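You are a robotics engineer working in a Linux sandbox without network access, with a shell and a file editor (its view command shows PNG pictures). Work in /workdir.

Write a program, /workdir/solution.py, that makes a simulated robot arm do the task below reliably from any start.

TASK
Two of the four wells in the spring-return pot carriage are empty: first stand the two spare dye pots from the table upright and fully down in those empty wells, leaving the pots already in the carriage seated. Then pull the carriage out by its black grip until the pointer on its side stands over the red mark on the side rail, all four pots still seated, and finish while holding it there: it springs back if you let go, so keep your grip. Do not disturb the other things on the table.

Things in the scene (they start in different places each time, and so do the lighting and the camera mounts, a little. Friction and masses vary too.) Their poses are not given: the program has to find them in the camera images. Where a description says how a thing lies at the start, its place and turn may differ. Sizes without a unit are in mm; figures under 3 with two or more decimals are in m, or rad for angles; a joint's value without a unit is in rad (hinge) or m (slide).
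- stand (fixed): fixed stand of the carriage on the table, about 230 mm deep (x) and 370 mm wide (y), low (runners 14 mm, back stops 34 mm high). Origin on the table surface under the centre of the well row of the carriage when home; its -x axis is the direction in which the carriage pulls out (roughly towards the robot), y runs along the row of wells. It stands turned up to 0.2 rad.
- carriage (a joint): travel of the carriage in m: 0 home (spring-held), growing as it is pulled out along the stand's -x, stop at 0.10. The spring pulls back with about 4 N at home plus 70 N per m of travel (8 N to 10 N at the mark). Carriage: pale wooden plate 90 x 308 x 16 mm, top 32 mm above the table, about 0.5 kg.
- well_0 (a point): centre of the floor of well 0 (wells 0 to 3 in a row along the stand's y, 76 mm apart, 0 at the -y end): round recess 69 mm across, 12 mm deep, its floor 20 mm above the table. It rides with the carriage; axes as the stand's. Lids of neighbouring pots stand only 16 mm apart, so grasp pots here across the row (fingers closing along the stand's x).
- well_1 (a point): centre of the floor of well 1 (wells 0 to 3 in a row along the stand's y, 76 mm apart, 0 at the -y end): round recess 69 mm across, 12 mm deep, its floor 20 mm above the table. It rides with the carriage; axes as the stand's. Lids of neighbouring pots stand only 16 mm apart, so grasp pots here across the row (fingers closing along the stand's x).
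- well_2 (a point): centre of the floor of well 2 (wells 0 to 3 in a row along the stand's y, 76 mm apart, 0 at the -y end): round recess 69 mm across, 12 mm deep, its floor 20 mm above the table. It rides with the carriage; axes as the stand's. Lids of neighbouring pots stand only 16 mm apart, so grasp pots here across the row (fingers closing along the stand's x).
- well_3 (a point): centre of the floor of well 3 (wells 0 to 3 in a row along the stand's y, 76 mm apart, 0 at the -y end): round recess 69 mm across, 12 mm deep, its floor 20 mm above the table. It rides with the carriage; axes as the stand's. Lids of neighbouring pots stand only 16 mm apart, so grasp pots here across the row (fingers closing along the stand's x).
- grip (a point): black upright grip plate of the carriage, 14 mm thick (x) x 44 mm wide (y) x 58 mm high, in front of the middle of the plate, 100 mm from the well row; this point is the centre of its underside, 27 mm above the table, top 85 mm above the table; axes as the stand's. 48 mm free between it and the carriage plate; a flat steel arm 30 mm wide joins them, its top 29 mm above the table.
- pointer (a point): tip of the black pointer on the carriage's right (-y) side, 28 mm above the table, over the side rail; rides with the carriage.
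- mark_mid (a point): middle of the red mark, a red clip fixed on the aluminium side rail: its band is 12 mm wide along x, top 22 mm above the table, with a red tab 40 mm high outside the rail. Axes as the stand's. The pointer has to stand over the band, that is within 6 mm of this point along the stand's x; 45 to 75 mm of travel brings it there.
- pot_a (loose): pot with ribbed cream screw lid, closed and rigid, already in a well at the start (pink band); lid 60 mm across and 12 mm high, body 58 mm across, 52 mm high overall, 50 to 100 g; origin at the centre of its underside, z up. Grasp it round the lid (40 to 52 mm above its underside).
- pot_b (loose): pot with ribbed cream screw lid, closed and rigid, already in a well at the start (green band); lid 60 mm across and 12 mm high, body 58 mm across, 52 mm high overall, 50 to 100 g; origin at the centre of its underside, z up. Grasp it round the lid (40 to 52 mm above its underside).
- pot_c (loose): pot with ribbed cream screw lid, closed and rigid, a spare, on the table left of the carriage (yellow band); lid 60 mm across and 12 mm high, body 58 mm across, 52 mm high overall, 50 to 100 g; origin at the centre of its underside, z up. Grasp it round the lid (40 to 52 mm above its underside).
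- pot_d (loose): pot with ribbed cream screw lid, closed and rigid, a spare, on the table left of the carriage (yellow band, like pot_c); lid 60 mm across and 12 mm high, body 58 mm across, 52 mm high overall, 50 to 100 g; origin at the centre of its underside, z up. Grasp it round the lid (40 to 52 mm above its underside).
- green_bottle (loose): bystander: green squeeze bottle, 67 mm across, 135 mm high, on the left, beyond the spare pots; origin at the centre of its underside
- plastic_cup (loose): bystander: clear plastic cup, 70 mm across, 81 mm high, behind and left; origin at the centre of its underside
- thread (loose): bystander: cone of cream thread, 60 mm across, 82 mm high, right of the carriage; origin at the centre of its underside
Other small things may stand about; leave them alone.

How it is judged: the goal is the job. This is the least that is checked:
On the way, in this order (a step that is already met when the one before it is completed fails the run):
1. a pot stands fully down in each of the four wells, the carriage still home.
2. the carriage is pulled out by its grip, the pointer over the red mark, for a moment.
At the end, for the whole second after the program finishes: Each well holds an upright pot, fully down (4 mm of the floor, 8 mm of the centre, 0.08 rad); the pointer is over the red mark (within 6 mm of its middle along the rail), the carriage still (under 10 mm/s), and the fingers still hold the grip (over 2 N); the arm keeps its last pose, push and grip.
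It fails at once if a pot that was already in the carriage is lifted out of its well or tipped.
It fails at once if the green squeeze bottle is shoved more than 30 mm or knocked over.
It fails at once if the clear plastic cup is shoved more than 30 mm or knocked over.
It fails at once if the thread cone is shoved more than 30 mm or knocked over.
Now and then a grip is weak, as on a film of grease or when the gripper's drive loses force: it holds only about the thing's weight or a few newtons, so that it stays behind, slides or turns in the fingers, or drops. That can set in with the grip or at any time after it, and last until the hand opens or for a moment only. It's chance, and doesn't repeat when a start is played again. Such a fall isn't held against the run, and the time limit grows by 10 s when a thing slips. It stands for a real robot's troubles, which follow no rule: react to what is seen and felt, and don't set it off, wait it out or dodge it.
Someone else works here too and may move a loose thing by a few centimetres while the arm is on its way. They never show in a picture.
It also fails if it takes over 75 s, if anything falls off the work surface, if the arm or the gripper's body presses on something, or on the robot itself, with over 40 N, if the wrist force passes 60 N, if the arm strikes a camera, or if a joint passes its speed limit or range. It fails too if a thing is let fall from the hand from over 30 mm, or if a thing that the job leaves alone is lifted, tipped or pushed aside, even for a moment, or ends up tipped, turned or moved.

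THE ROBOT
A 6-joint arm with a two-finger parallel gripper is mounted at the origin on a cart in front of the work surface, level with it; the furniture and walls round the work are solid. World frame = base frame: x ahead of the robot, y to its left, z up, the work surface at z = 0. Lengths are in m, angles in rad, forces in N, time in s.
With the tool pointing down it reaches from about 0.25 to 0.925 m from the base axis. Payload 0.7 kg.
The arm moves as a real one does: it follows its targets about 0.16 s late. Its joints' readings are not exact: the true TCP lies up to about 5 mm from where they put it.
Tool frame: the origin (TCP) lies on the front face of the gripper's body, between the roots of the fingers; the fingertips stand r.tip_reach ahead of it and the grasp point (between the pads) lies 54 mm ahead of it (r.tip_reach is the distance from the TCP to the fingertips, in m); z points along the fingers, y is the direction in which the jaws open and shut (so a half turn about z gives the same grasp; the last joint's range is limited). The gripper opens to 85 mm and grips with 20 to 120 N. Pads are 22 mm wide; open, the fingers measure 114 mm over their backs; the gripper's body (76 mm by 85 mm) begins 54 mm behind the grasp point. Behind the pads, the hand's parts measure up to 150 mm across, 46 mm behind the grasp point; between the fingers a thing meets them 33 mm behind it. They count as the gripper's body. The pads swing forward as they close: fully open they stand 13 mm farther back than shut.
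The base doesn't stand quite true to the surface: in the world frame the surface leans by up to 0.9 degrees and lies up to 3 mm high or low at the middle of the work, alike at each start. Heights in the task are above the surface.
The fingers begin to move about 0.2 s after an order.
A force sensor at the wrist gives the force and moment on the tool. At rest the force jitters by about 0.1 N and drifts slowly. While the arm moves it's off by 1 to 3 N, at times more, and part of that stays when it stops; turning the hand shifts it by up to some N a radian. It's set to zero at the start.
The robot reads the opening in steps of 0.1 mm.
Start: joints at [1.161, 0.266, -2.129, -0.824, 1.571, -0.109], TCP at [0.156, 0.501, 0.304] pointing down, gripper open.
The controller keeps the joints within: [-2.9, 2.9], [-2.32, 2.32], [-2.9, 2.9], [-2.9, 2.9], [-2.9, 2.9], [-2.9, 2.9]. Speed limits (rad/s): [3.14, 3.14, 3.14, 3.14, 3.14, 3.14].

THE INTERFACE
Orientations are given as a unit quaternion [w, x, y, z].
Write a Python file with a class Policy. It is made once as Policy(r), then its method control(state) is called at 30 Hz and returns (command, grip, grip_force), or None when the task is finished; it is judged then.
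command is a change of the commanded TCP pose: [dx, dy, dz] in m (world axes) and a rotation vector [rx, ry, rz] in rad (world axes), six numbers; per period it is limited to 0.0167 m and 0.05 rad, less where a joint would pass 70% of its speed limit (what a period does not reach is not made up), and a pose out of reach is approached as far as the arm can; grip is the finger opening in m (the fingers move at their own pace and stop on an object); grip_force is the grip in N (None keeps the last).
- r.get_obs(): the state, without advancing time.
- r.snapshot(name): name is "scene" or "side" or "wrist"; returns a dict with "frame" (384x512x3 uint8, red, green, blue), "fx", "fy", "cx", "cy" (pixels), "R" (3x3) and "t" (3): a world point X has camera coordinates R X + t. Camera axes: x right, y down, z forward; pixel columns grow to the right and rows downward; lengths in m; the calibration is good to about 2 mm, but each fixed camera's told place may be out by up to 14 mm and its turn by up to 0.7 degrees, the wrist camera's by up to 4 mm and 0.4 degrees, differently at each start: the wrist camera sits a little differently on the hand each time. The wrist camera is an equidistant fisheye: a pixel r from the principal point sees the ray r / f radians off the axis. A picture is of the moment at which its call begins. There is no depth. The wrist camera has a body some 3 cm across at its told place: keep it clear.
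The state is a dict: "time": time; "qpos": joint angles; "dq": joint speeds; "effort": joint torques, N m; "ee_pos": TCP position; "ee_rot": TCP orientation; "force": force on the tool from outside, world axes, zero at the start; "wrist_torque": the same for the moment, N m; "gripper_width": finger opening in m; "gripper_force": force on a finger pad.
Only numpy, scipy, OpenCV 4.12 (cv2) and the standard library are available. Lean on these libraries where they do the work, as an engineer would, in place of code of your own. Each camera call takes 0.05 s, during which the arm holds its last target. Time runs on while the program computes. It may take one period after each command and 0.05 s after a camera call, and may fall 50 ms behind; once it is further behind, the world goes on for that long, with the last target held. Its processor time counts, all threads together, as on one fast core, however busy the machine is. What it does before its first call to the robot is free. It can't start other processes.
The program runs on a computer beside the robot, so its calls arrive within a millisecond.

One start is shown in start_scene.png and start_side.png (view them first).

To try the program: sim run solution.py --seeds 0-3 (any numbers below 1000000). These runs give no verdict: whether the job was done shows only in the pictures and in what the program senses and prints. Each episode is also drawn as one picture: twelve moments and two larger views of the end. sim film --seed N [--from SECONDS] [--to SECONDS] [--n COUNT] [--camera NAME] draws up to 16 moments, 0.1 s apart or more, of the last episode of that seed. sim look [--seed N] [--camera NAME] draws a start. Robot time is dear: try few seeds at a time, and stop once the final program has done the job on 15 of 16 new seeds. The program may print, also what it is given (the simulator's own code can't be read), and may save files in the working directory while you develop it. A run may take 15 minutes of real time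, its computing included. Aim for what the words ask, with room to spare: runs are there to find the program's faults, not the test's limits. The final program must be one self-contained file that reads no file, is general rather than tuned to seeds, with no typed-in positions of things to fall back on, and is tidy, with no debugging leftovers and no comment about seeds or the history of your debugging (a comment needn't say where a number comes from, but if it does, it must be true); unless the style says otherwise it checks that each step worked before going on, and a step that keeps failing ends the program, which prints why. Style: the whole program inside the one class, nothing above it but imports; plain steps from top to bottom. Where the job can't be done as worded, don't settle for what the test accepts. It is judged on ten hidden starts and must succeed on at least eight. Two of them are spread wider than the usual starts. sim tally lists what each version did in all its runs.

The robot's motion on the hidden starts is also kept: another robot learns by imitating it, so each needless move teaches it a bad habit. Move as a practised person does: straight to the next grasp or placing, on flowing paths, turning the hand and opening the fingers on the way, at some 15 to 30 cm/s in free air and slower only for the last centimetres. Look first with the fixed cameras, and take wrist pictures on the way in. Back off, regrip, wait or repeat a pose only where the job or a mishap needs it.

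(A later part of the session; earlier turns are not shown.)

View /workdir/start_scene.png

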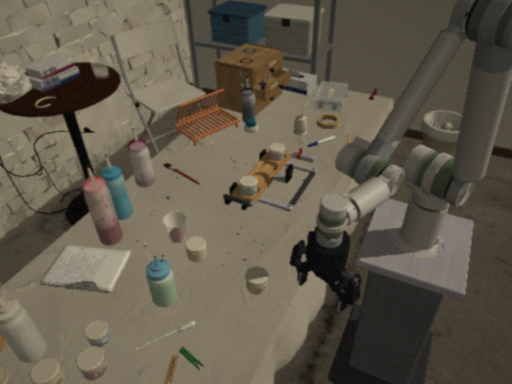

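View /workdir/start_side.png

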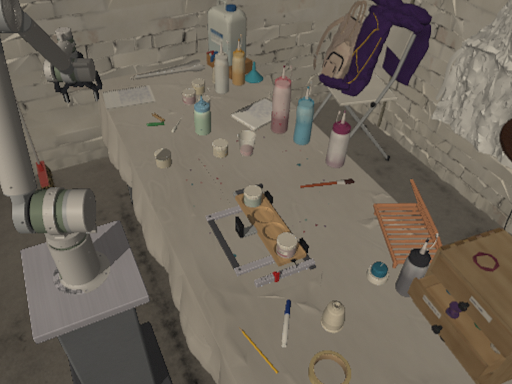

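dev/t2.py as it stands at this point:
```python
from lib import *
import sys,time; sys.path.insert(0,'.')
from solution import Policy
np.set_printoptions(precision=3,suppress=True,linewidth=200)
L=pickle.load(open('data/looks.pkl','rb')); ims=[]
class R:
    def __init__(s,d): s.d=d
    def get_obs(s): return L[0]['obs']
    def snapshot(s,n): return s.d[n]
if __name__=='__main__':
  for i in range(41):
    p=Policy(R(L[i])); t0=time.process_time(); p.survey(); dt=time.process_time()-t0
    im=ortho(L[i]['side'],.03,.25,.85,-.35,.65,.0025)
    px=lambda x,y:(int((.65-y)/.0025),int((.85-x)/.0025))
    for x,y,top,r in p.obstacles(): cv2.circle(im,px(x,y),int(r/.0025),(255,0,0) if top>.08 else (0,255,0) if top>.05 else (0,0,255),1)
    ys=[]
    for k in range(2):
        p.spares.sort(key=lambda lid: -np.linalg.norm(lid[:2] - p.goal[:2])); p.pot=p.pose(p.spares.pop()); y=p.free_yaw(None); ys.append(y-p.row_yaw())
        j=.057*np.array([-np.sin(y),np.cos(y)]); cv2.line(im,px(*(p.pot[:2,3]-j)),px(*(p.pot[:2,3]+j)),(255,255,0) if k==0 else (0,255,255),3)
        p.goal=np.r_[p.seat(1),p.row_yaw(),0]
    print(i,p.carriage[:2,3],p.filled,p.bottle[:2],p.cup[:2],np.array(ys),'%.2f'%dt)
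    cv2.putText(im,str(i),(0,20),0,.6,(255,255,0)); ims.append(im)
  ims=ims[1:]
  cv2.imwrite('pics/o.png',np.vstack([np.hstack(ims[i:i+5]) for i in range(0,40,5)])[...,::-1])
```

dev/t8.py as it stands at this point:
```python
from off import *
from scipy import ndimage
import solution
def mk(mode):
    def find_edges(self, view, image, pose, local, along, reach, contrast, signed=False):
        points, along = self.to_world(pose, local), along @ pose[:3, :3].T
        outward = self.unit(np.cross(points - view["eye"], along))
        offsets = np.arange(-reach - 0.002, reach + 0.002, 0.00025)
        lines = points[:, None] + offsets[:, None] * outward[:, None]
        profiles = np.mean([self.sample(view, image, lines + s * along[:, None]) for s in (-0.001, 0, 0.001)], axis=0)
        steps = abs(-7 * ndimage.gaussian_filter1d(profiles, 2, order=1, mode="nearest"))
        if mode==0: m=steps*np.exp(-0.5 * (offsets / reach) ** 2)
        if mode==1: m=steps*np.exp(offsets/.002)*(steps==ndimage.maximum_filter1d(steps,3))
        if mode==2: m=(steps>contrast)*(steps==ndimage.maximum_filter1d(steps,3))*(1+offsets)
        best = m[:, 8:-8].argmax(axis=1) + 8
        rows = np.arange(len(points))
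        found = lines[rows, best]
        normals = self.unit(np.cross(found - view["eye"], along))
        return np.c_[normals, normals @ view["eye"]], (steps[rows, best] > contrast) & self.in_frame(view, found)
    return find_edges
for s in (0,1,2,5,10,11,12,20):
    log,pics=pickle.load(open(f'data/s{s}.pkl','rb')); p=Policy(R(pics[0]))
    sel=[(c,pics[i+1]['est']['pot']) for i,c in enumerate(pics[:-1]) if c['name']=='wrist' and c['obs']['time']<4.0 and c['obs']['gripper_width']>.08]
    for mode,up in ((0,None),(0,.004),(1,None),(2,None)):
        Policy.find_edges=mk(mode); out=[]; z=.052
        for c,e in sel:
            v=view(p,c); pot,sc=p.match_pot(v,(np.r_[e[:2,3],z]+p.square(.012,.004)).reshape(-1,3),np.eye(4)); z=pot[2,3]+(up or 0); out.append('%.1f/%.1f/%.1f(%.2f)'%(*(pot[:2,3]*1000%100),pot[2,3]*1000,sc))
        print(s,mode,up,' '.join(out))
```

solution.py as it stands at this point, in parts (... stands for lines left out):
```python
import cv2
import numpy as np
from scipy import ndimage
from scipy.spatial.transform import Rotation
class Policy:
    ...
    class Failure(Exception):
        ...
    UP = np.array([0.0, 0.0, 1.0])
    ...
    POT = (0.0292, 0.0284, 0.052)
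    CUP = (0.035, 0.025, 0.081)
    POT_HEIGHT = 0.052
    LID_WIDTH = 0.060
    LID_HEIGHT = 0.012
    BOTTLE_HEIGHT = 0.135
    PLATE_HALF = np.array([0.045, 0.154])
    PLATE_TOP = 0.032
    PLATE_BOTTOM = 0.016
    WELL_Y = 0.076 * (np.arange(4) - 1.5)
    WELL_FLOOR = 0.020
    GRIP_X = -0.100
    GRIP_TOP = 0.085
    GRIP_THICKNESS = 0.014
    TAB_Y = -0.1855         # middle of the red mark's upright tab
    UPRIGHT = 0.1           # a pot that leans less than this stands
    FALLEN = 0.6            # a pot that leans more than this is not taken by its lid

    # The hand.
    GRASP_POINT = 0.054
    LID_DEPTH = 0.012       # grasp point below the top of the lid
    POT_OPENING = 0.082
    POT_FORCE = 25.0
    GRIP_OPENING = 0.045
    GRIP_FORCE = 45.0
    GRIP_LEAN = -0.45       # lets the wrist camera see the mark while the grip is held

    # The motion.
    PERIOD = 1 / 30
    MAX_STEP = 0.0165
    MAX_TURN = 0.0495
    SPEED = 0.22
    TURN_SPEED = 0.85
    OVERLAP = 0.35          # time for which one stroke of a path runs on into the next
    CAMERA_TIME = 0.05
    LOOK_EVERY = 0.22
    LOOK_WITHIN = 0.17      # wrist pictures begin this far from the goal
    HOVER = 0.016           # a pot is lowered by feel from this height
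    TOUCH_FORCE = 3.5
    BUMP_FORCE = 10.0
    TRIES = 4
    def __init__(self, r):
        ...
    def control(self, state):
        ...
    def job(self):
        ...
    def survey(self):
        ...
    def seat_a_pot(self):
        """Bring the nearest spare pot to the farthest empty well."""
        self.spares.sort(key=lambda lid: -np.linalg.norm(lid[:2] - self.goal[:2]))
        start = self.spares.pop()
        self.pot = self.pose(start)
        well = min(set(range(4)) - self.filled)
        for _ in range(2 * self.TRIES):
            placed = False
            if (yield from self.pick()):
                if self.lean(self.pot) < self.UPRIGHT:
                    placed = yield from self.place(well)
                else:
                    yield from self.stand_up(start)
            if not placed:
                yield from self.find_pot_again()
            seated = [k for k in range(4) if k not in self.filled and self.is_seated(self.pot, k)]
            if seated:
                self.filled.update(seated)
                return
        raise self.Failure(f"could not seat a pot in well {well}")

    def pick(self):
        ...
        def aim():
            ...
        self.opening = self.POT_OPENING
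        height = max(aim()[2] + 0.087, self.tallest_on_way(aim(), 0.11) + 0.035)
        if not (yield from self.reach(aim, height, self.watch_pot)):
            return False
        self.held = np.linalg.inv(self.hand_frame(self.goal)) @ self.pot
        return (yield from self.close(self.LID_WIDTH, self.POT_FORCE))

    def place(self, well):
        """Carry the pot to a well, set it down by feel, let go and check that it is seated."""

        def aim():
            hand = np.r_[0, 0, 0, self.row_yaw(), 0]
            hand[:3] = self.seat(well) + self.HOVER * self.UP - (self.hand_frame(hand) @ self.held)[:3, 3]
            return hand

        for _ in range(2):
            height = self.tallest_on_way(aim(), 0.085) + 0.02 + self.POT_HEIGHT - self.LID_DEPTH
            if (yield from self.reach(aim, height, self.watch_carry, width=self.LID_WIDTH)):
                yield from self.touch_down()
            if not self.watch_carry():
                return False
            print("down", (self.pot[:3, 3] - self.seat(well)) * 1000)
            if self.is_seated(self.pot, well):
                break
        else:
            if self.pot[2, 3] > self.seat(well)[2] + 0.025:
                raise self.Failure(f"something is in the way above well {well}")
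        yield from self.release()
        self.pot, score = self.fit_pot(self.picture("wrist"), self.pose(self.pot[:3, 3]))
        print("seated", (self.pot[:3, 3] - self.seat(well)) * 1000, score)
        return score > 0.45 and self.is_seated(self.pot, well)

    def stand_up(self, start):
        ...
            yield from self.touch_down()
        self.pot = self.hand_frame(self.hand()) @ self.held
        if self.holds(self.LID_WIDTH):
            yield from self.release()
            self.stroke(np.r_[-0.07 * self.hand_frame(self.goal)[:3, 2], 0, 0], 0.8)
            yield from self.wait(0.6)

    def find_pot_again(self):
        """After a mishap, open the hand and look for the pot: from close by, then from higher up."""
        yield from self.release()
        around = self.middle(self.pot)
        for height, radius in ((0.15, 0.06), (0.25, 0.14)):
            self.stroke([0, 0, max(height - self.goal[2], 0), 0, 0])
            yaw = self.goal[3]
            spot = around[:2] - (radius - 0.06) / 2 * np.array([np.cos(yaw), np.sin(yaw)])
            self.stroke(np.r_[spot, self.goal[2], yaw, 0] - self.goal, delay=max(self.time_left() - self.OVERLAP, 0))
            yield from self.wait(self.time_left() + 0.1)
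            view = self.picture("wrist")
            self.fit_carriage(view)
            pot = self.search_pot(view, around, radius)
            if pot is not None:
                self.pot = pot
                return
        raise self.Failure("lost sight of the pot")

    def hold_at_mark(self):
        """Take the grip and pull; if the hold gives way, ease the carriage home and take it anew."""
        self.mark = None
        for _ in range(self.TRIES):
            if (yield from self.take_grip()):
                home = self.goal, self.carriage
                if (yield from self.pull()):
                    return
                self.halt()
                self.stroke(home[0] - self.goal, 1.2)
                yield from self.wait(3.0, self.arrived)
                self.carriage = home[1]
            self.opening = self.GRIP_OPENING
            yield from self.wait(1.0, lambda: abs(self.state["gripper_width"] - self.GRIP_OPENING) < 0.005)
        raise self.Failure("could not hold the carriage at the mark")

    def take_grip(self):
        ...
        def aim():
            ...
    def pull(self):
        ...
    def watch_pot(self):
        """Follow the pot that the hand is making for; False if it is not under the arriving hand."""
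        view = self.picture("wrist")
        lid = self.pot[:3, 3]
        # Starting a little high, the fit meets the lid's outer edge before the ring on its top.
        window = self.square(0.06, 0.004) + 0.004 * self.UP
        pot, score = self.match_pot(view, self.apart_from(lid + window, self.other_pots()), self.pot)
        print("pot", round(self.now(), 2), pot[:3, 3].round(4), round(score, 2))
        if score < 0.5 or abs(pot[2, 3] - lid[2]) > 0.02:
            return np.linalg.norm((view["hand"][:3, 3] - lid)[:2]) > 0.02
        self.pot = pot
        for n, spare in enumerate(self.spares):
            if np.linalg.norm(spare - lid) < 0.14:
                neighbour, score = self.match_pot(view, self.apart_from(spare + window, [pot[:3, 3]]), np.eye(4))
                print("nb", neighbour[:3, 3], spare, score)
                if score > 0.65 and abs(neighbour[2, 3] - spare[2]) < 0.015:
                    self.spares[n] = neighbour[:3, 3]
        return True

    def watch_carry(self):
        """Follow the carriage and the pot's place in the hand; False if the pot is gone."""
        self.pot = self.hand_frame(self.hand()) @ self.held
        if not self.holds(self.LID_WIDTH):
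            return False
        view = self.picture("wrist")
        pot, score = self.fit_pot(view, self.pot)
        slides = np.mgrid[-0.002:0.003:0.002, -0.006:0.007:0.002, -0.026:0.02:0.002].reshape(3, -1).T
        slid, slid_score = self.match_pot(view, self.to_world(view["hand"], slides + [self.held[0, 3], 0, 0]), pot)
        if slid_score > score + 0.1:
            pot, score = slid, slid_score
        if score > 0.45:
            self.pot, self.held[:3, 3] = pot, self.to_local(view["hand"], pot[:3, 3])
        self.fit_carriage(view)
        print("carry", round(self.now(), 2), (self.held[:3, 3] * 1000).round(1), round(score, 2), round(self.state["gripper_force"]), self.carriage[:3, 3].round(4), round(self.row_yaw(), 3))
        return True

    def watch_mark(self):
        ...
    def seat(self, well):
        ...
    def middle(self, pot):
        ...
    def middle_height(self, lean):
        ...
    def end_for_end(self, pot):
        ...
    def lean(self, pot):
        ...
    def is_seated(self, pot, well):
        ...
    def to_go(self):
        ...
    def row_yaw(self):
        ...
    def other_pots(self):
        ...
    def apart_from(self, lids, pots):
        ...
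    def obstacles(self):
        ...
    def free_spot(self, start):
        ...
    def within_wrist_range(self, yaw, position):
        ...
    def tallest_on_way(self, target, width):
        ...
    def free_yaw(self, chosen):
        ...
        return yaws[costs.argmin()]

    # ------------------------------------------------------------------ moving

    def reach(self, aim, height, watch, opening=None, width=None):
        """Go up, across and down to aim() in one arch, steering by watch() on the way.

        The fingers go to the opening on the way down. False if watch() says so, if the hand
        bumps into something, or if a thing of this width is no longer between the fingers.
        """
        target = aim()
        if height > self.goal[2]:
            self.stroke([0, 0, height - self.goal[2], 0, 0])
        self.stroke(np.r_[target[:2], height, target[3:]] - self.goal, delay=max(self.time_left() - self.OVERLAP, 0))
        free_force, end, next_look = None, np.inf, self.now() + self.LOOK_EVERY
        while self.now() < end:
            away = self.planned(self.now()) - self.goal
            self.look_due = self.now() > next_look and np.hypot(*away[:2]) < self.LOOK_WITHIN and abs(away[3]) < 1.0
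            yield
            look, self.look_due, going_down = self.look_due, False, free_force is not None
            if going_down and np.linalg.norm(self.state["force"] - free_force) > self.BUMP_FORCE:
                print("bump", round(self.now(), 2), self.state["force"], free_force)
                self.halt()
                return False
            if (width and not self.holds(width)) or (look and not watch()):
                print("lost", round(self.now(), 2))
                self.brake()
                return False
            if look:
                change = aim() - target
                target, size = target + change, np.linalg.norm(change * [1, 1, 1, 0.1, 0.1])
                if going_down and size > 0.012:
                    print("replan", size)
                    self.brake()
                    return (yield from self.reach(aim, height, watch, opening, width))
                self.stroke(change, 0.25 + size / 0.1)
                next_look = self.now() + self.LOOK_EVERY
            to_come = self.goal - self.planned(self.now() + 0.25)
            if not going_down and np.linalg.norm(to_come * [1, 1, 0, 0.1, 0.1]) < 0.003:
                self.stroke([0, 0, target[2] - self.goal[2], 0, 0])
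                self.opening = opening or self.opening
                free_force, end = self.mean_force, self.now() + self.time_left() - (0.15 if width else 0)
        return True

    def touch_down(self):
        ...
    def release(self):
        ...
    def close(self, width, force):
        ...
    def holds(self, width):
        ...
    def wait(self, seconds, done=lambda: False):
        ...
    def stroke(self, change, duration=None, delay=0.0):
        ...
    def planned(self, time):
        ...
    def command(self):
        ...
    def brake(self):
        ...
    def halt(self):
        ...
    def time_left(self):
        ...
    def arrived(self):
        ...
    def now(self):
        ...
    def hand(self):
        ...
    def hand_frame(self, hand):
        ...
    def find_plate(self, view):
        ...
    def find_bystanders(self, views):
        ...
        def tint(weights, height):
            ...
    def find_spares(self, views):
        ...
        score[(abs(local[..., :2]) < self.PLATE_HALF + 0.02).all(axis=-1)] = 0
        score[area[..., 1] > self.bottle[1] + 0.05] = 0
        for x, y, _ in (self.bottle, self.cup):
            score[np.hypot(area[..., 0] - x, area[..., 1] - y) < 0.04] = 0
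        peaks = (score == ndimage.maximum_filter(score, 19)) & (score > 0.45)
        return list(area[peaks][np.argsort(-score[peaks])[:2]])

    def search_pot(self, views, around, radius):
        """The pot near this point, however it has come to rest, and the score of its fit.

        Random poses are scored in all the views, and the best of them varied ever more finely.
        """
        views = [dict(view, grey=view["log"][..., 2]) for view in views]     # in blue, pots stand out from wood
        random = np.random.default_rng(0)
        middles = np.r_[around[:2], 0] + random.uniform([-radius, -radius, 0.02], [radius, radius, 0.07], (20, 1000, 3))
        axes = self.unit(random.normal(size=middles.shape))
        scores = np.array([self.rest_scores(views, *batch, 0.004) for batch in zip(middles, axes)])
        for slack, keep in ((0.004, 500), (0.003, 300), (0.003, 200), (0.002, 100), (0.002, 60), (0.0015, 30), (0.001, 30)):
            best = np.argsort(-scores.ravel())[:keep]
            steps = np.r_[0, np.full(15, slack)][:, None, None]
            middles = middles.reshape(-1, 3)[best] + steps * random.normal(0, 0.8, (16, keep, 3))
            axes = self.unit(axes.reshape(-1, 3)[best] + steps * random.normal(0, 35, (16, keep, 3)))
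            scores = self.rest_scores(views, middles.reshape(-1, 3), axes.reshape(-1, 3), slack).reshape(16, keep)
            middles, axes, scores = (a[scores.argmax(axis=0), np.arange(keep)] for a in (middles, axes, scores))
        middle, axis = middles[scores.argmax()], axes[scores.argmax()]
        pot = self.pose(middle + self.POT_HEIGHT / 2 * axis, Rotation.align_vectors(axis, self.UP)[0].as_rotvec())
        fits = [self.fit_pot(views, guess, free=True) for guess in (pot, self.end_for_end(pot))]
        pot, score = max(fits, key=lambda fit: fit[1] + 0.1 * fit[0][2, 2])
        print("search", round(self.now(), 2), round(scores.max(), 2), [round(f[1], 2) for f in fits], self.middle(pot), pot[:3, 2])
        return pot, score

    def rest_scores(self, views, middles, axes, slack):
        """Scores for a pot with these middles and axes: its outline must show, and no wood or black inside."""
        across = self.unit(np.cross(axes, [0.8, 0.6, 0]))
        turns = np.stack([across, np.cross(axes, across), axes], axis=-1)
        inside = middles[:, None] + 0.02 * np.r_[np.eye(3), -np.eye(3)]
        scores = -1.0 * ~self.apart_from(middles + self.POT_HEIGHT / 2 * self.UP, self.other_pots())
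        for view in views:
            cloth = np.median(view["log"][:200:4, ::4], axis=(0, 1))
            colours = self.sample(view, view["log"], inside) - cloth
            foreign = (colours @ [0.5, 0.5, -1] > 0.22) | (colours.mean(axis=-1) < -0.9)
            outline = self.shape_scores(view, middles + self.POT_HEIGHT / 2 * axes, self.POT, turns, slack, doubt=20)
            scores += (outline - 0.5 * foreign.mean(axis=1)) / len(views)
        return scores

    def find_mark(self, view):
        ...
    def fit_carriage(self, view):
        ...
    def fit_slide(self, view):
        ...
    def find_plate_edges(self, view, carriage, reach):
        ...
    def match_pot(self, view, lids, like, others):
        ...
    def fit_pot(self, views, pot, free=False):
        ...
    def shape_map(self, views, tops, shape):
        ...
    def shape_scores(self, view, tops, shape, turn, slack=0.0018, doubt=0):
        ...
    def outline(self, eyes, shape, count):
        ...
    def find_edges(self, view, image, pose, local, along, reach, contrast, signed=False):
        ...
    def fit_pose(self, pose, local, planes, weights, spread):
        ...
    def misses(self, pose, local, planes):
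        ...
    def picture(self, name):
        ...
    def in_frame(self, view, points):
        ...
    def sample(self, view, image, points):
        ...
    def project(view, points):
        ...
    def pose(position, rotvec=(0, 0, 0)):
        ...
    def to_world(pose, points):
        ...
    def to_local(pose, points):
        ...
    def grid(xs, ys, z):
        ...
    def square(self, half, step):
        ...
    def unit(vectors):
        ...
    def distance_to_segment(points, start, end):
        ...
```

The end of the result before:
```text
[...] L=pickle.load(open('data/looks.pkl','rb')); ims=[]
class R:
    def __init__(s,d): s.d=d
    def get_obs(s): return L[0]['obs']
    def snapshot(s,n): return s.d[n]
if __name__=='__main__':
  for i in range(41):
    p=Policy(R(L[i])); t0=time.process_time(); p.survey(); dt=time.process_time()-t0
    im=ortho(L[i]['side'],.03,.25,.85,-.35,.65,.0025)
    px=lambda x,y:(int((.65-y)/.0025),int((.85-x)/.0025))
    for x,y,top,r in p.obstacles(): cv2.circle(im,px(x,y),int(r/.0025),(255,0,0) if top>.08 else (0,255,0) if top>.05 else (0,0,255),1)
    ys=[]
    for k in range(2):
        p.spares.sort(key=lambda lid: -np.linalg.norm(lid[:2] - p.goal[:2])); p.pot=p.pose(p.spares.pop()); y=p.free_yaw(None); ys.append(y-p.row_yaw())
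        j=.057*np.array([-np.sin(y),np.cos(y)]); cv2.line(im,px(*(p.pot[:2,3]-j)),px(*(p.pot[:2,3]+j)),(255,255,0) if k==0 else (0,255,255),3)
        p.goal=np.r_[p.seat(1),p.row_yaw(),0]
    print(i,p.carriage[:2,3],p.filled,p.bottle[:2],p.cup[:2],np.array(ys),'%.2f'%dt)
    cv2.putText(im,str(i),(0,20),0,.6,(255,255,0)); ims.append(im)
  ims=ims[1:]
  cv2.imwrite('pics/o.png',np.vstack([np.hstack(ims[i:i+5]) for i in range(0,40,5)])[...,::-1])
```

```bash
cd /workdir && cp solution.py dev/sol_mid.py && python3 - <<'EOF'
import re
s=open('solution.py').read()
def rep(a,b):
    global s
    assert s.count(a)==1,(s.count(a),a)
    s=s.replace(a,b)
def between(a,b,new):
    global s
    i=s.index(a); j=s.index(b,i)
    s=s[:i]+new+s[j:]

rep('''    FALLEN = 0.6            # a pot that leans more than this is not taken by its lid
''','''    FALLEN = 0.6            # a pot that leans more than this has to be turned up
    HEAD_DOWN = 1.9         # a pot that leans more than this is taken by its foot
''')
rep('''    POT_FORCE = 25.0
''','''    POT_FORCE = 25.0
    ON_LID = 0.0587         # the fingers stop wider than this on a lid and narrower on a pot's foot
''')
between('''        for _ in range(2 * self.TRIES):
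            placed = False''','''    def place(self, well):''','''        for attempt in range(2 * self.TRIES):
            if not (yield from self.pick()):
                yield from self.find_pot_again()
            elif attempt > 0 and (self.state["gripper_width"] > self.ON_LID) != (self.lean(self.pot) < self.HEAD_DOWN):
                self.pot = self.end_for_end(self.pot)       # a dropped pot's two ends look much alike
                yield from self.release()
            elif self.lean(self.pot) > self.UPRIGHT:
                yield from self.stand_up(start)
                yield from self.find_pot_again()
            elif not (yield from self.place(well)):
                yield from self.find_pot_again()
            seated = [k for k in range(4) if k not in self.filled and self.is_seated(self.pot, k)]
            if seated:
                self.filled.update(seated)
                return
        raise self.Failure(f"could not seat a pot in well {well}")

    def pick(self):
        """Reach for the pot, following it with the wrist camera, and close on it.

        A fallen pot is taken with the camera towards its lid and the hand leaning, ready to turn it up.
        """
        lean, axis, yaw = self.lean(self.pot), self.pot[:3, 2], None
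        lying = self.FALLEN < lean < np.pi - self.FALLEN
        end = axis if lean < self.HEAD_DOWN else -axis
        offset = (self.POT_HEIGHT / 2 - self.LID_DEPTH) * end + 0.008 * np.sin(lean) * self.UP
        if lying:
            yaw = self.within_wrist_range(np.arctan2(axis[1], axis[0]), self.pot[:3, 3])

        def aim():
            nonlocal yaw
            yaw = yaw if lying else self.free_yaw(yaw)
            return np.r_[self.middle(self.pot) + offset, yaw, 0.35 if lean > self.FALLEN else 0]

        self.opening = self.POT_OPENING
        height = max(aim()[2] + 0.087, self.tallest_on_way(aim(), 0.11) + 0.035)
        if not (yield from self.reach(aim, height, self.watch_pot)):
            return False
        self.held = np.linalg.inv(self.hand_frame(self.goal)) @ self.pot
        return (yield from self.close(self.LID_WIDTH, self.POT_FORCE))

''')
rep('''        for _ in range(2):
            height = self.tallest''','''        for _ in range(3):
            height = self.tallest''')
rep('''self.fit_pot(self.picture("wrist"), self.pose(self.pot[:3, 3]))''','''self.fit_pot([self.picture("wrist")], self.pose(self.pot[:3, 3]))''')
between('''    def find_pot_again(self):''','''    def hold_at_mark(self):''','''    def find_pot_again(self):
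        """After a mishap, open the hand and look for the pot: from close by, then from higher up."""
        yield from self.release()
        around, yaw, views = self.middle(self.pot), self.goal[3], []
        for height, back, radius in ((0.15, 0.0, 0.05), (0.2, 0.06, 0.09), (0.28, 0.02, 0.18)):
            spot = around[:2] - back * np.array([np.cos(yaw), np.sin(yaw)])
            self.stroke([0, 0, max(height - self.goal[2], 0), 0, 0])
            self.stroke(np.r_[spot, self.goal[2], yaw, 0] - self.goal, delay=max(self.time_left() - self.OVERLAP, 0))
            yield from self.wait(self.time_left() + 0.1)
            views.append(self.picture("wrist"))
            self.fit_carriage(views[-1])
            pot = self.search_pot(views[-2:], around, radius) if back else self.find_standing(views[0], around, radius)
            if pot is not None:
                self.pot = pot
                return
        raise self.Failure("lost sight of the pot")

''')
between('''        lid = self.pot[:3, 3]
        # Starting a little''','''    def watch_carry''','''        lid, standing = self.pot[:3, 3], self.lean(self.pot) < self.UPRIGHT
        window = self.square(0.06 if standing else 0.012, 0.004)
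        pot, score = self.match_pot(view, lid + window, self.pot, self.other_pots())
        print("pot", round(self.now(), 2), pot[:3, 3].round(4), round(score, 2))
        if score < 0.5 or abs(pot[2, 3] - lid[2]) > 0.02:
            return not standing or np.linalg.norm((view["hand"][:3, 3] - lid)[:2]) > 0.02
        self.pot = pot
        for n, spare in enumerate(self.spares):
            if np.linalg.norm(spare - lid) < 0.14:
                neighbour, score = self.match_pot(view, spare + window, np.eye(4), [pot[:3, 3]])
                print("nb", neighbour[:3, 3], spare, score)
                if score > 0.65 and abs(neighbour[2, 3] - spare[2]) < 0.015:
                    self.spares[n] = neighbour[:3, 3]
        return True

''')
rep('''self.fit_pot(view, self.pot)''','''self.fit_pot([view], self.pot)''')
rep('''slides + [self.held[0, 3], 0, 0]), pot)''','''slides + [self.held[0, 3], 0, 0]), pot, [])''')
rep('''        The fingers go to the opening on the way down. False if watch() says so, if the hand
        bumps into something, or if a thing of this width is no longer between the fingers.
''','''        The fingers go to the opening on the way down. False if watch() says so, if the aim jumps at
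        the last moment, if the hand bumps, or if a thing of this width is no longer between the fingers.
''')
rep('''free_force, end, next_look = None, np.inf, self.now() + self.LOOK_EVERY''','''free_force, end, next_look = None, self.now() + self.time_left() + 3.0, self.now() + self.LOOK_EVERY''')
between('''                target, size = target + change''','''                next_look = self.now()''','''                if going_down and np.hypot(*change[:2]) > 0.012:
                    print("replan", change)
                    self.brake()
                    return False
                target = target + change
                self.stroke(change, 0.25 + np.linalg.norm(change * [1, 1, 1, 0.1, 0.1]) / 0.1)
''')
rep('''(0.15 if width else 0)
        return True
''','''(0.15 if width else 0)
        return free_force is not None
''')
rep('''    def search_pot(self, views, around, radius):
        """The pot near this point, however it has come to rest, and the score of its fit.
''','''    def find_standing(self, view, around, radius):
        """The pot if it plainly stands on the table near this point or in a well, else None."""
        table = np.r_[around[:2], self.carriage[2, 3] + self.POT_HEIGHT] + self.square(radius, 0.004)
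        wells = [self.seat(k) + self.square(0.004, 0.002) for k in range(4)]
        lids = np.concatenate([area.reshape(-1, 3) for area in [table] + wells])
        pot, score = self.match_pot(view, lids, np.eye(4), self.other_pots())
        print("standing", round(self.now(), 2), pot[:3, 3], round(score, 2))
        return pot if score > 0.75 else None

    def search_pot(self, views, around, radius):
        """The pot near this point, however it has come to rest, or None.
''')
between('''        fits = [self.fit_pot(views, guess, free=True)''','''    def rest_scores''','''        fits = [self.fit_pot(views, guess, free=True) for guess in (pot, self.end_for_end(pot))]
        fits.append(self.fit_pot(views, self.pose(middle + self.POT_HEIGHT / 2 * self.UP)))
        pot, score = max(fits, key=lambda fit: fit[1] + 0.1 * (self.lean(fit[0]) < self.UPRIGHT) + 0.05 * fit[0][2, 2])
        print("search", round(self.now(), 2), round(scores.max(), 2), [round(f[1], 2) for f in fits], self.middle(pot), pot[:3, 2])
        return pot if score > 0.55 else None

''')
open('solution.py','w').write(s)
EOF
cat dev/off.py dev/pots.py dev/show.py; python3 -c "import solution"
```

```text
from lib import *
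import sys,time; sys.path.insert(0,'.')
from solution import Policy
np.set_printoptions(precision=4,suppress=True,linewidth=200)
class R:
    def __init__(s,c): s.c=c
    def get_obs(s): return s.c['obs']
    def snapshot(s,n): return s.c
def view(p,c):
    p.r.c=c; return p.picture(c['name'])
def tile(ims,n,path='pics/o.png'):
    ims=list(ims)
    while len(ims)%n: ims.append(ims[0]*0)
    cv2.imwrite(path,np.vstack([np.hstack(ims[i:i+n]) for i in range(0,len(ims),n)])[...,::-1])
def dots(im,px,col,k=1,r=1):
    for u in px.reshape(-1,2): cv2.circle(im,(int(round((u[0]+.5)*k-.5)),int(round((u[1]+.5)*k-.5))),r,col,-1)
def plate(p,C):
    hx,hy=p.PLATE_HALF
    return p.to_world(C,[[s*hx,y,.032] for s in (-1,1) for y in np.linspace(-hy,hy,30)]+[[x,s*hy,.032] for s in (-1,1) for x in np.linspace(-hx,hx,9)]+[[.0345*np.cos(a),y+.0345*np.sin(a),.032] for y in p.WELL_Y for a in np.arange(0,6.28,.4)])
from off import *
log,pics=pickle.load(open(f'data/s{sys.argv[1]}.pkl','rb')); t0,t1=map(float,sys.argv[2:4])
p=Policy(R(pics[0])); ims=[]
for i,c in enumerate(pics[:-1]):
    if not t0<=c['obs']['time']<=t1 or c['name']!='wrist': continue
    v=view(p,c); pot=pics[i+1]['est']['pot']
    local, along, seen = (a[0] for a in p.outline(p.to_local(pot, v["eye"])[None], p.POT, 48))
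    u=p.project(v,pot[:3,3]-[0,0,.012]); k=480/(.11*v['fx']/np.linalg.norm(pot[:3,3]-v['eye']))
    M=np.array([[k,0,240-k*u[0]],[0,k,240-k*u[1]]],np.float32)
    im=cv2.warpAffine(c['frame'],M,(480,480),flags=cv2.INTER_CUBIC); im=np.clip(im*1.6-30,0,255).astype(np.uint8)
    dots(im,p.project(v,p.to_world(pot,local[seen]))@M[:,:2].T+M[:,2],(255,0,0)); cv2.putText(im,'%.2f'%c['obs']['time'],(0,20),0,.6,(0,0,255),2); ims.append(im)
tile(ims[:16],4)
from off import *
# usage: show.py seed t0 t1 [log]
log,pics=pickle.load(open(f'data/s{sys.argv[1]}.pkl','rb')); t0,t1=map(float,sys.argv[2:4])
p=Policy(R(pics[0])); ims=[]
for i,c in enumerate(pics):
    if t0<=c['obs']['time']<=t1:
        v=view(p,c); e=pics[min(i+1,len(pics)-1)]['est']; im=c['frame'].copy()
        if e['carriage'] is not None and c['name']=='wrist': dots(im,p.project(v,plate(p,e['carriage'])),(0,255,255))
        cv2.putText(im,'%.2f'%c['obs']['time'],(0,20),0,.6,(0,0,255),2); ims.append(im)
tile(ims,4)
if len(sys.argv)>4:
  for st,sp,o,g in log:
    if t0<st['time']<t1: print('%.2f'%st['time'],sp,((st['ee_pos']-sp)*1000).round(1),st['force'].round(1),o,round(st['gripper_width'],4),round(st['gripper_force'],1))
```

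```bash
cd /workdir && cat > dev/t11.py <<'EOF'
from off import *
# replay pot tracking on recorded approaches, compare with the estimate of the time
for name in ['1','2','5','11','14','20','12']:
    log,pics=pickle.load(open(f'data/s{name}.pkl','rb')); p=Policy(R(pics[0])); p.spares=[];p.filled=set(); p.cup=np.array([9,9,9.]); p.bottle=p.cup
    cur=None; out=[]
    for i,c in enumerate(pics[:-3]):
        if c['name']!='wrist': continue
        e=c['est']['pot']; n=pics[i+1]['est']['pot']
        if c['obs']['gripper_width']<.07 or e is None or e[2,3]>.062 or c['obs']['time']>15: cur=None; continue
        if cur is None: cur=e
        v=view(p,c); pot,sc=p.match_pot(v,cur[:3,3]+p.square(.06,.004),cur,[n[:3,3]+[.075*np.cos(a),.075*np.sin(a),0] for a in np.arange(0,6.28,.5)])
        print(name,'%.2f'%c['obs']['time'],'h%.3f'%v['hand'][2,3],pot[:3,3],((pot[:3,3]-n[:3,3])*1000).round(1),'%.2f'%sc)
        if sc>.5: cur=pot
EOF
PYTHONPATH=dev python3 dev/t11.py; PYTHONPATH=dev python3 dev/t2.py | awk '{print}' | head -45
```

```text
Traceback (most recent call last):
  File "/workdir/dev/t11.py", line 1, in <module>
    from off import *
  File "/workdir/dev/off.py", line 1, in <module>
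    from lib import *
  File "/workdir/dev/lib.py", line 1, in <module>
    import pickle,glob,cv2,numpy as np
ModuleNotFoundError: No module named 'cv2'
Traceback (most recent call last):
  File "/workdir/dev/t2.py", line 1, in <module>
    from lib import *
  File "/workdir/dev/lib.py", line 1, in <module>
    import pickle,glob,cv2,numpy as np
ModuleNotFoundError: No module named 'cv2'
```

```bash
cd /workdir && echo $PYTHONPATH; python3 dev/t11.py; python3 dev/t2.py | head -45
```

```text
1 2.09 h0.181 [0.3958 0.35   0.0473] [ 0.   0.  -0.1] 0.87
1 2.41 h0.159 [0.397  0.3504 0.0472] [-0.1  0.1  1.3] 0.93
1 2.73 h0.136 [0.398  0.3508 0.0448] [ 0.  -0.3  0.6] 0.89
1 3.04 h0.108 [0.3984 0.3511 0.0484] [ 0.1 -0.   0.1] 0.92
1 3.36 h0.053 [0.399  0.3511 0.0487] [ 0.1 -0.1  0.2] 0.90
1 10.49 h0.129 [0.6219 0.3456 0.0466] [ 0.1 -0.2  0.2] 0.44
1 10.81 h0.128 [0.6223 0.3429 0.0461] [ 0.  -0.1  0.1] 0.90
1 11.12 h0.121 [0.6226 0.3413 0.0493] [ 0.  -0.1  0.3] 0.88
1 11.44 h0.076 [0.623  0.3416 0.0488] [ 0.  0. -0.] 0.88
2 2.40 h0.174 [0.4663 0.3326 0.0421] [-0.1  0.2  0.5] 0.88
2 2.72 h0.154 [0.4659 0.3356 0.042 ] [ 0.  -0.  -0.1] 0.88
2 3.03 h0.134 [0.4666 0.3357 0.0483] [ 0.8 -0.6 13. ] 0.67
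2 3.35 h0.113 [0.467  0.3386 0.0385] [ 0.4 -0.3 -3.6] 0.71
2 3.67 h0.057 [0.469  0.3391 0.0413] [-0.  -0.2  0.1] 0.84
2 9.35 h0.127 [0.5829 0.2023 0.0452] [-0.  -0.2  0.2] 0.75
2 9.67 h0.126 [0.5825 0.1998 0.0475] [-0.  -0.1  0.2] 0.89
2 9.98 h0.090 [0.5827 0.1993 0.0475] [ 0.  -0.   0.1] 0.95
5 2.12 h0.191 [0.3484 0.2657 0.0459] [-0.1  0.3  0.5] 0.88
5 2.44 h0.168 [0.348  0.2659 0.0475] [0.  0.3 0.7] 0.93
5 2.76 h0.146 [0.3474 0.2655 0.0476] [-0.  -0.  -0.4] 0.91
5 3.08 h0.134 [0.3466 0.2655 0.0478] [ 0.1 -0.1  0.2] 0.82
5 3.39 h0.101 [0.3468 0.2656 0.0477] [ 0.1 -0.1  0.2] 0.90
5 9.47 h0.124 [0.5282 0.3695 0.0411] [ 0.   0.1 -0.1] 0.44
5 9.79 h0.123 [0.5288 0.364  0.0458] [ 0.1 -0.3  0.3] 0.89
5 10.11 h0.112 [0.5288 0.3629 0.0476] [-0.  -0.2  0.3] 0.89
5 10.43 h0.064 [0.5292 0.3633 0.0471] [ 0.  -0.1  0.3] 0.93
11 2.41 h0.177 [0.3322 0.2917 0.0411] [0.1 0.5 1. ] 0.88
11 2.73 h0.157 [0.3325 0.2949 0.0411] [0.1 0.  0.2] 0.93
11 3.04 h0.132 [0.3332 0.2978 0.0415] [ 0.  -0.1  0.1] 0.91
11 3.36 h0.116 [0.3334 0.2973 0.046 ] [ 0.1 -0.2  0.1] 0.84
11 3.67 h0.064 [0.3342 0.298  0.0455] [ 0.1 -0.3  0.4] 0.86
11 9.72 h0.127 [0.4738 0.3873 0.0438] [ 0. -0. -0.] 0.88
11 10.04 h0.126 [0.4739 0.3853 0.0456] [-0.  0.  0.] 0.85
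11 10.36 h0.093 [0.4745 0.3848 0.0445] [-0.  -0.   0.1] 0.87
14 1.64 h0.204 [0.4288 0.3087 0.0438] [-0.2  0.2  0.2] 0.92
14 1.96 h0.175 [0.4273 0.3115 0.047 ] [0.  0.1 0.1] 0.90
14 2.27 h0.144 [0.4268 0.3131 0.0473] [-0.2 -0.2 -1.7] 0.90
14 2.59 h0.128 [0.4279 0.3138 0.0504] [ 0.2 -0.1  0.3] 0.87
14 2.91 h0.082 [0.4283 0.3136 0.0502] [ 0.2 -0.1  0.3] 0.95
14 8.43 h0.123 [0.531  0.3603 0.0404] [10.   1.1 -3.6] 0.18
14 8.74 h0.123 [0.5211 0.3735 0.0404] [-0.1  2.4 -4. ] 0.74
14 9.06 h0.123 [0.5216 0.368  0.0469] [ 0.1 -0.1  0.3] 0.93
14 9.38 h0.099 [0.5219 0.3671 0.0494] [-0.  0.  0.] 0.90
14 9.69 h0.048 [0.5223 0.3674 0.0492] [ 0.  -0.1  0.2] 0.97
20 2.40 h0.171 [0.3664 0.2771 0.0511] [0.5 1.  7.9] 0.91
20 2.72 h0.151 [0.3654 0.2778 0.0447] [ 0.7 -0.4  1.6] 0.92
20 3.03 h0.132 [0.3662 0.2786 0.0456] [-0. -0. -0.] 0.93
20 3.35 h0.097 [0.3667 0.2787 0.0484] [-0.  0. -0.] 0.84
20 10.20 h0.130 [0.6707 0.2419 0.048 ] [-0.1 -0.3  0.4] 0.75
20 10.52 h0.127 [0.6709 0.2413 0.0464] [ 0.  -0.1  0.2] 0.82
20 10.83 h0.083 [0.6712 0.2409 0.0469] [ 0.1 -0.   0.1] 0.90
12 2.41 h0.173 [0.4555 0.3234 0.0507] [-0.   0.1  0.4] 0.90
12 2.73 h0.153 [0.4557 0.3232 0.0509] [ 0.2 -0.1  0.6] 0.94
12 3.04 h0.138 [0.4557 0.3232 0.0512] [ 0.1  0.1 -0.4] 0.86
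12 3.36 h0.123 [0.4557 0.323  0.0516] [ 0.1 -0.1  0.2] 0.80
12 3.67 h0.072 [0.4562 0.3229 0.0513] [ 0.1 -0.1  0.2] 0.92
12 8.74 h0.130 [0.6879 0.1696 0.0511] [-0.   0.1 -0.2] 0.82
12 9.06 h0.129 [0.6872 0.1692 0.0519] [-0.1 -0.2  0.4] 0.89
12 9.38 h0.089 [0.6873 0.1692 0.0522] [-0.1 -0.1  0.3] 0.91
12 11.61 h0.130 [0.6868 0.1682 0.0527] [-0.  -0.3  0.4] 0.85
12 12.99 h0.140 [0.6886 0.1691 0.0529] [ 0.2 -0.3  0.3] 0.89
12 13.31 h0.138 [0.6889 0.1699 0.0529] [ 0.3 -0.2  0.5] 0.86
12 13.62 h0.135 [0.6891 0.1706 0.0535] [ 0.5 -0.2  0.9] 0.74
12 13.94 h0.119 [0.6893 0.1708 0.0533] [0.4 0.  0.6] 0.88
12 14.26 h0.062 [0.6896 0.1706 0.0525] [0.4 0.  0.2] 0.89
0 [ 0.54 -0.09] {1, 2} [0.59 0.47] [0.704 0.308] [0.5 0. ] 0.65
1 [ 0.544 -0.074] {1, 3} [0.578 0.47 ] [0.752 0.254] [0.45 0.  ] 0.53
2 [ 0.532 -0.044] {0, 2} [0.566 0.464] [0.698 0.236] [0.5 0. ] 0.52
3 [ 0.514 -0.04 ] {1, 3} [0.572 0.476] [0.728 0.29 ] [0.45 0.  ] 0.49
4 [0.53  0.056] {1, 2} [0.566 0.506] [0.752 0.254] [0.5 0. ] 0.57
5 [0.608 0.104] {2, 3} [0.59 0.47] [0.752 0.308] [0.5 0. ] 0.50
6 [0.56  0.016] {1, 2} [0.572 0.506] [0.722 0.308] [0.5 0. ] 0.49
7 [ 0.582 -0.062] {0, 2} [0.524 0.47 ] [0.716 0.284] [0.5  0.45] 0.52
8 [0.624 0.076] {1, 3} [0.53  0.506] [0.728 0.296] [-0.15  0.  ] 0.57
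9 [ 0.556 -0.006] {1, 2} [0.566 0.5  ] [0.824 0.338] [0.45 0.  ] 0.52
10 [ 0.602 -0.08 ] {0, 3} [0.584 0.5  ] [0.668 0.242] [0.5 0. ] 0.52
11 [0.512 0.018] {0, 3} [0.584 0.512] [0.656 0.26 ] [0.5 0. ] 0.49
12 [0.54  0.126] {2, 3} [0.572 0.524] [0.746 0.224] [ 0.5 -0.3] 0.56
13 [ 0.604 -0.04 ] {0, 2} [0.542 0.524] [0.668 0.32 ] [0.5 0. ] 0.53
14 [0.534 0.004] {0, 3} [0.554 0.536] [0.668 0.248] [0.8 0. ] 0.53
15 [0.606 0.09 ] {0, 3} [0.572 0.494] [0.662 0.326] [0.5  0.05] 0.54
16 [0.626 0.016] {0, 2} [0.566 0.518] [0.692 0.26 ] [0.5 0. ] 0.55
17 [ 0.632 -0.01 ] {1, 2} [0.548 0.482] [0.716 0.302] [0.5 0. ] 0.52
18 [ 0.578 -0.048] {0, 3} [0.584 0.512] [0.728 0.302] [0.5 0.7] 0.52
19 [ 0.614 -0.062] {1, 3} [0.56  0.518] [0.704 0.284] [0.5 0. ] 0.53
20 [ 0.57  -0.034] {2, 3} [0.596 0.5  ] [0.71  0.314] [ 0.45 -0.2 ] 0.57
21 [0.592 0.058] {1, 2} [0.59 0.5 ] [0.728 0.29 ] [0.5 0. ] 0.51
22 [ 0.636 -0.064] {1, 2} [0.584 0.47 ] [0.704 0.248] [0.45 0.  ] 0.54
23 [0.604 0.09 ] {1, 3} [0.608 0.488] [0.782 0.278] [0.5 0. ] 0.51
24 [ 0.516 -0.002] {0, 3} [0.548 0.494] [0.728 0.284] [0.45 0.  ] 0.54
25 [ 0.56  -0.026] {1, 3} [0.584 0.536] [0.704 0.284] [0.5 0. ] 0.55
26 [0.63  0.022] {0, 1} [0.554 0.506] [0.74  0.296] [0.45 0.  ] 0.55
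27 [0.616 0.032] {0, 2} [0.572 0.512] [0.698 0.284] [0.5 0. ] 0.57
28 [ 0.616 -0.034] {1, 2} [0.602 0.494] [0.692 0.314] [0.5 0. ] 0.63
29 [ 0.592 -0.138] {2, 3} [0.572 0.512] [0.722 0.278] [0.5 0. ] 0.54
30 [ 0.584 -0.072] {2, 3} [0.548 0.5  ] [0.698 0.26 ] [0.2 0. ] 0.53
31 [ 0.624 -0.084] {2, 3} [0.554 0.524] [0.74 0.29] [0.45 0.  ] 0.54
32 [ 0.6   -0.058] {1, 2} [0.542 0.512] [0.722 0.266] [0.5 0. ] 0.61
33 [ 0.592 -0.1  ] {0, 2} [0.596 0.482] [0.74 0.29] [0.5 0. ] 0.59
34 [0.556 0.044] {1, 3} [0.548 0.494] [0.704 0.248] [0.45 0.  ] 0.55
35 [0.504 0.026] {2, 3} [0.512 0.488] [0.686 0.332] [0.45 0.  ] 0.55
36 [ 0.598 -0.05 ] {1, 3} [0.56  0.452] [0.752 0.302] [0.45 0.  ] 0.64
37 [ 0.57  -0.108] {0, 2} [0.554 0.47 ] [0.674 0.272] [0.45 0.  ] 0.56
38 [ 0.566 -0.018] {1, 2} [0.548 0.47 ] [0.674 0.248] [0.45 0.25] 0.54
39 [0.556 0.022] {1, 2} [0.548 0.53 ] [0.728 0.308] [ 0.5 -0.3] 0.51
40 [0.536 0.102] {1, 2} [0.596 0.476] [0.692 0.29 ] [0.5 0. ] 0.57
```

View /workdir/pics/o.png

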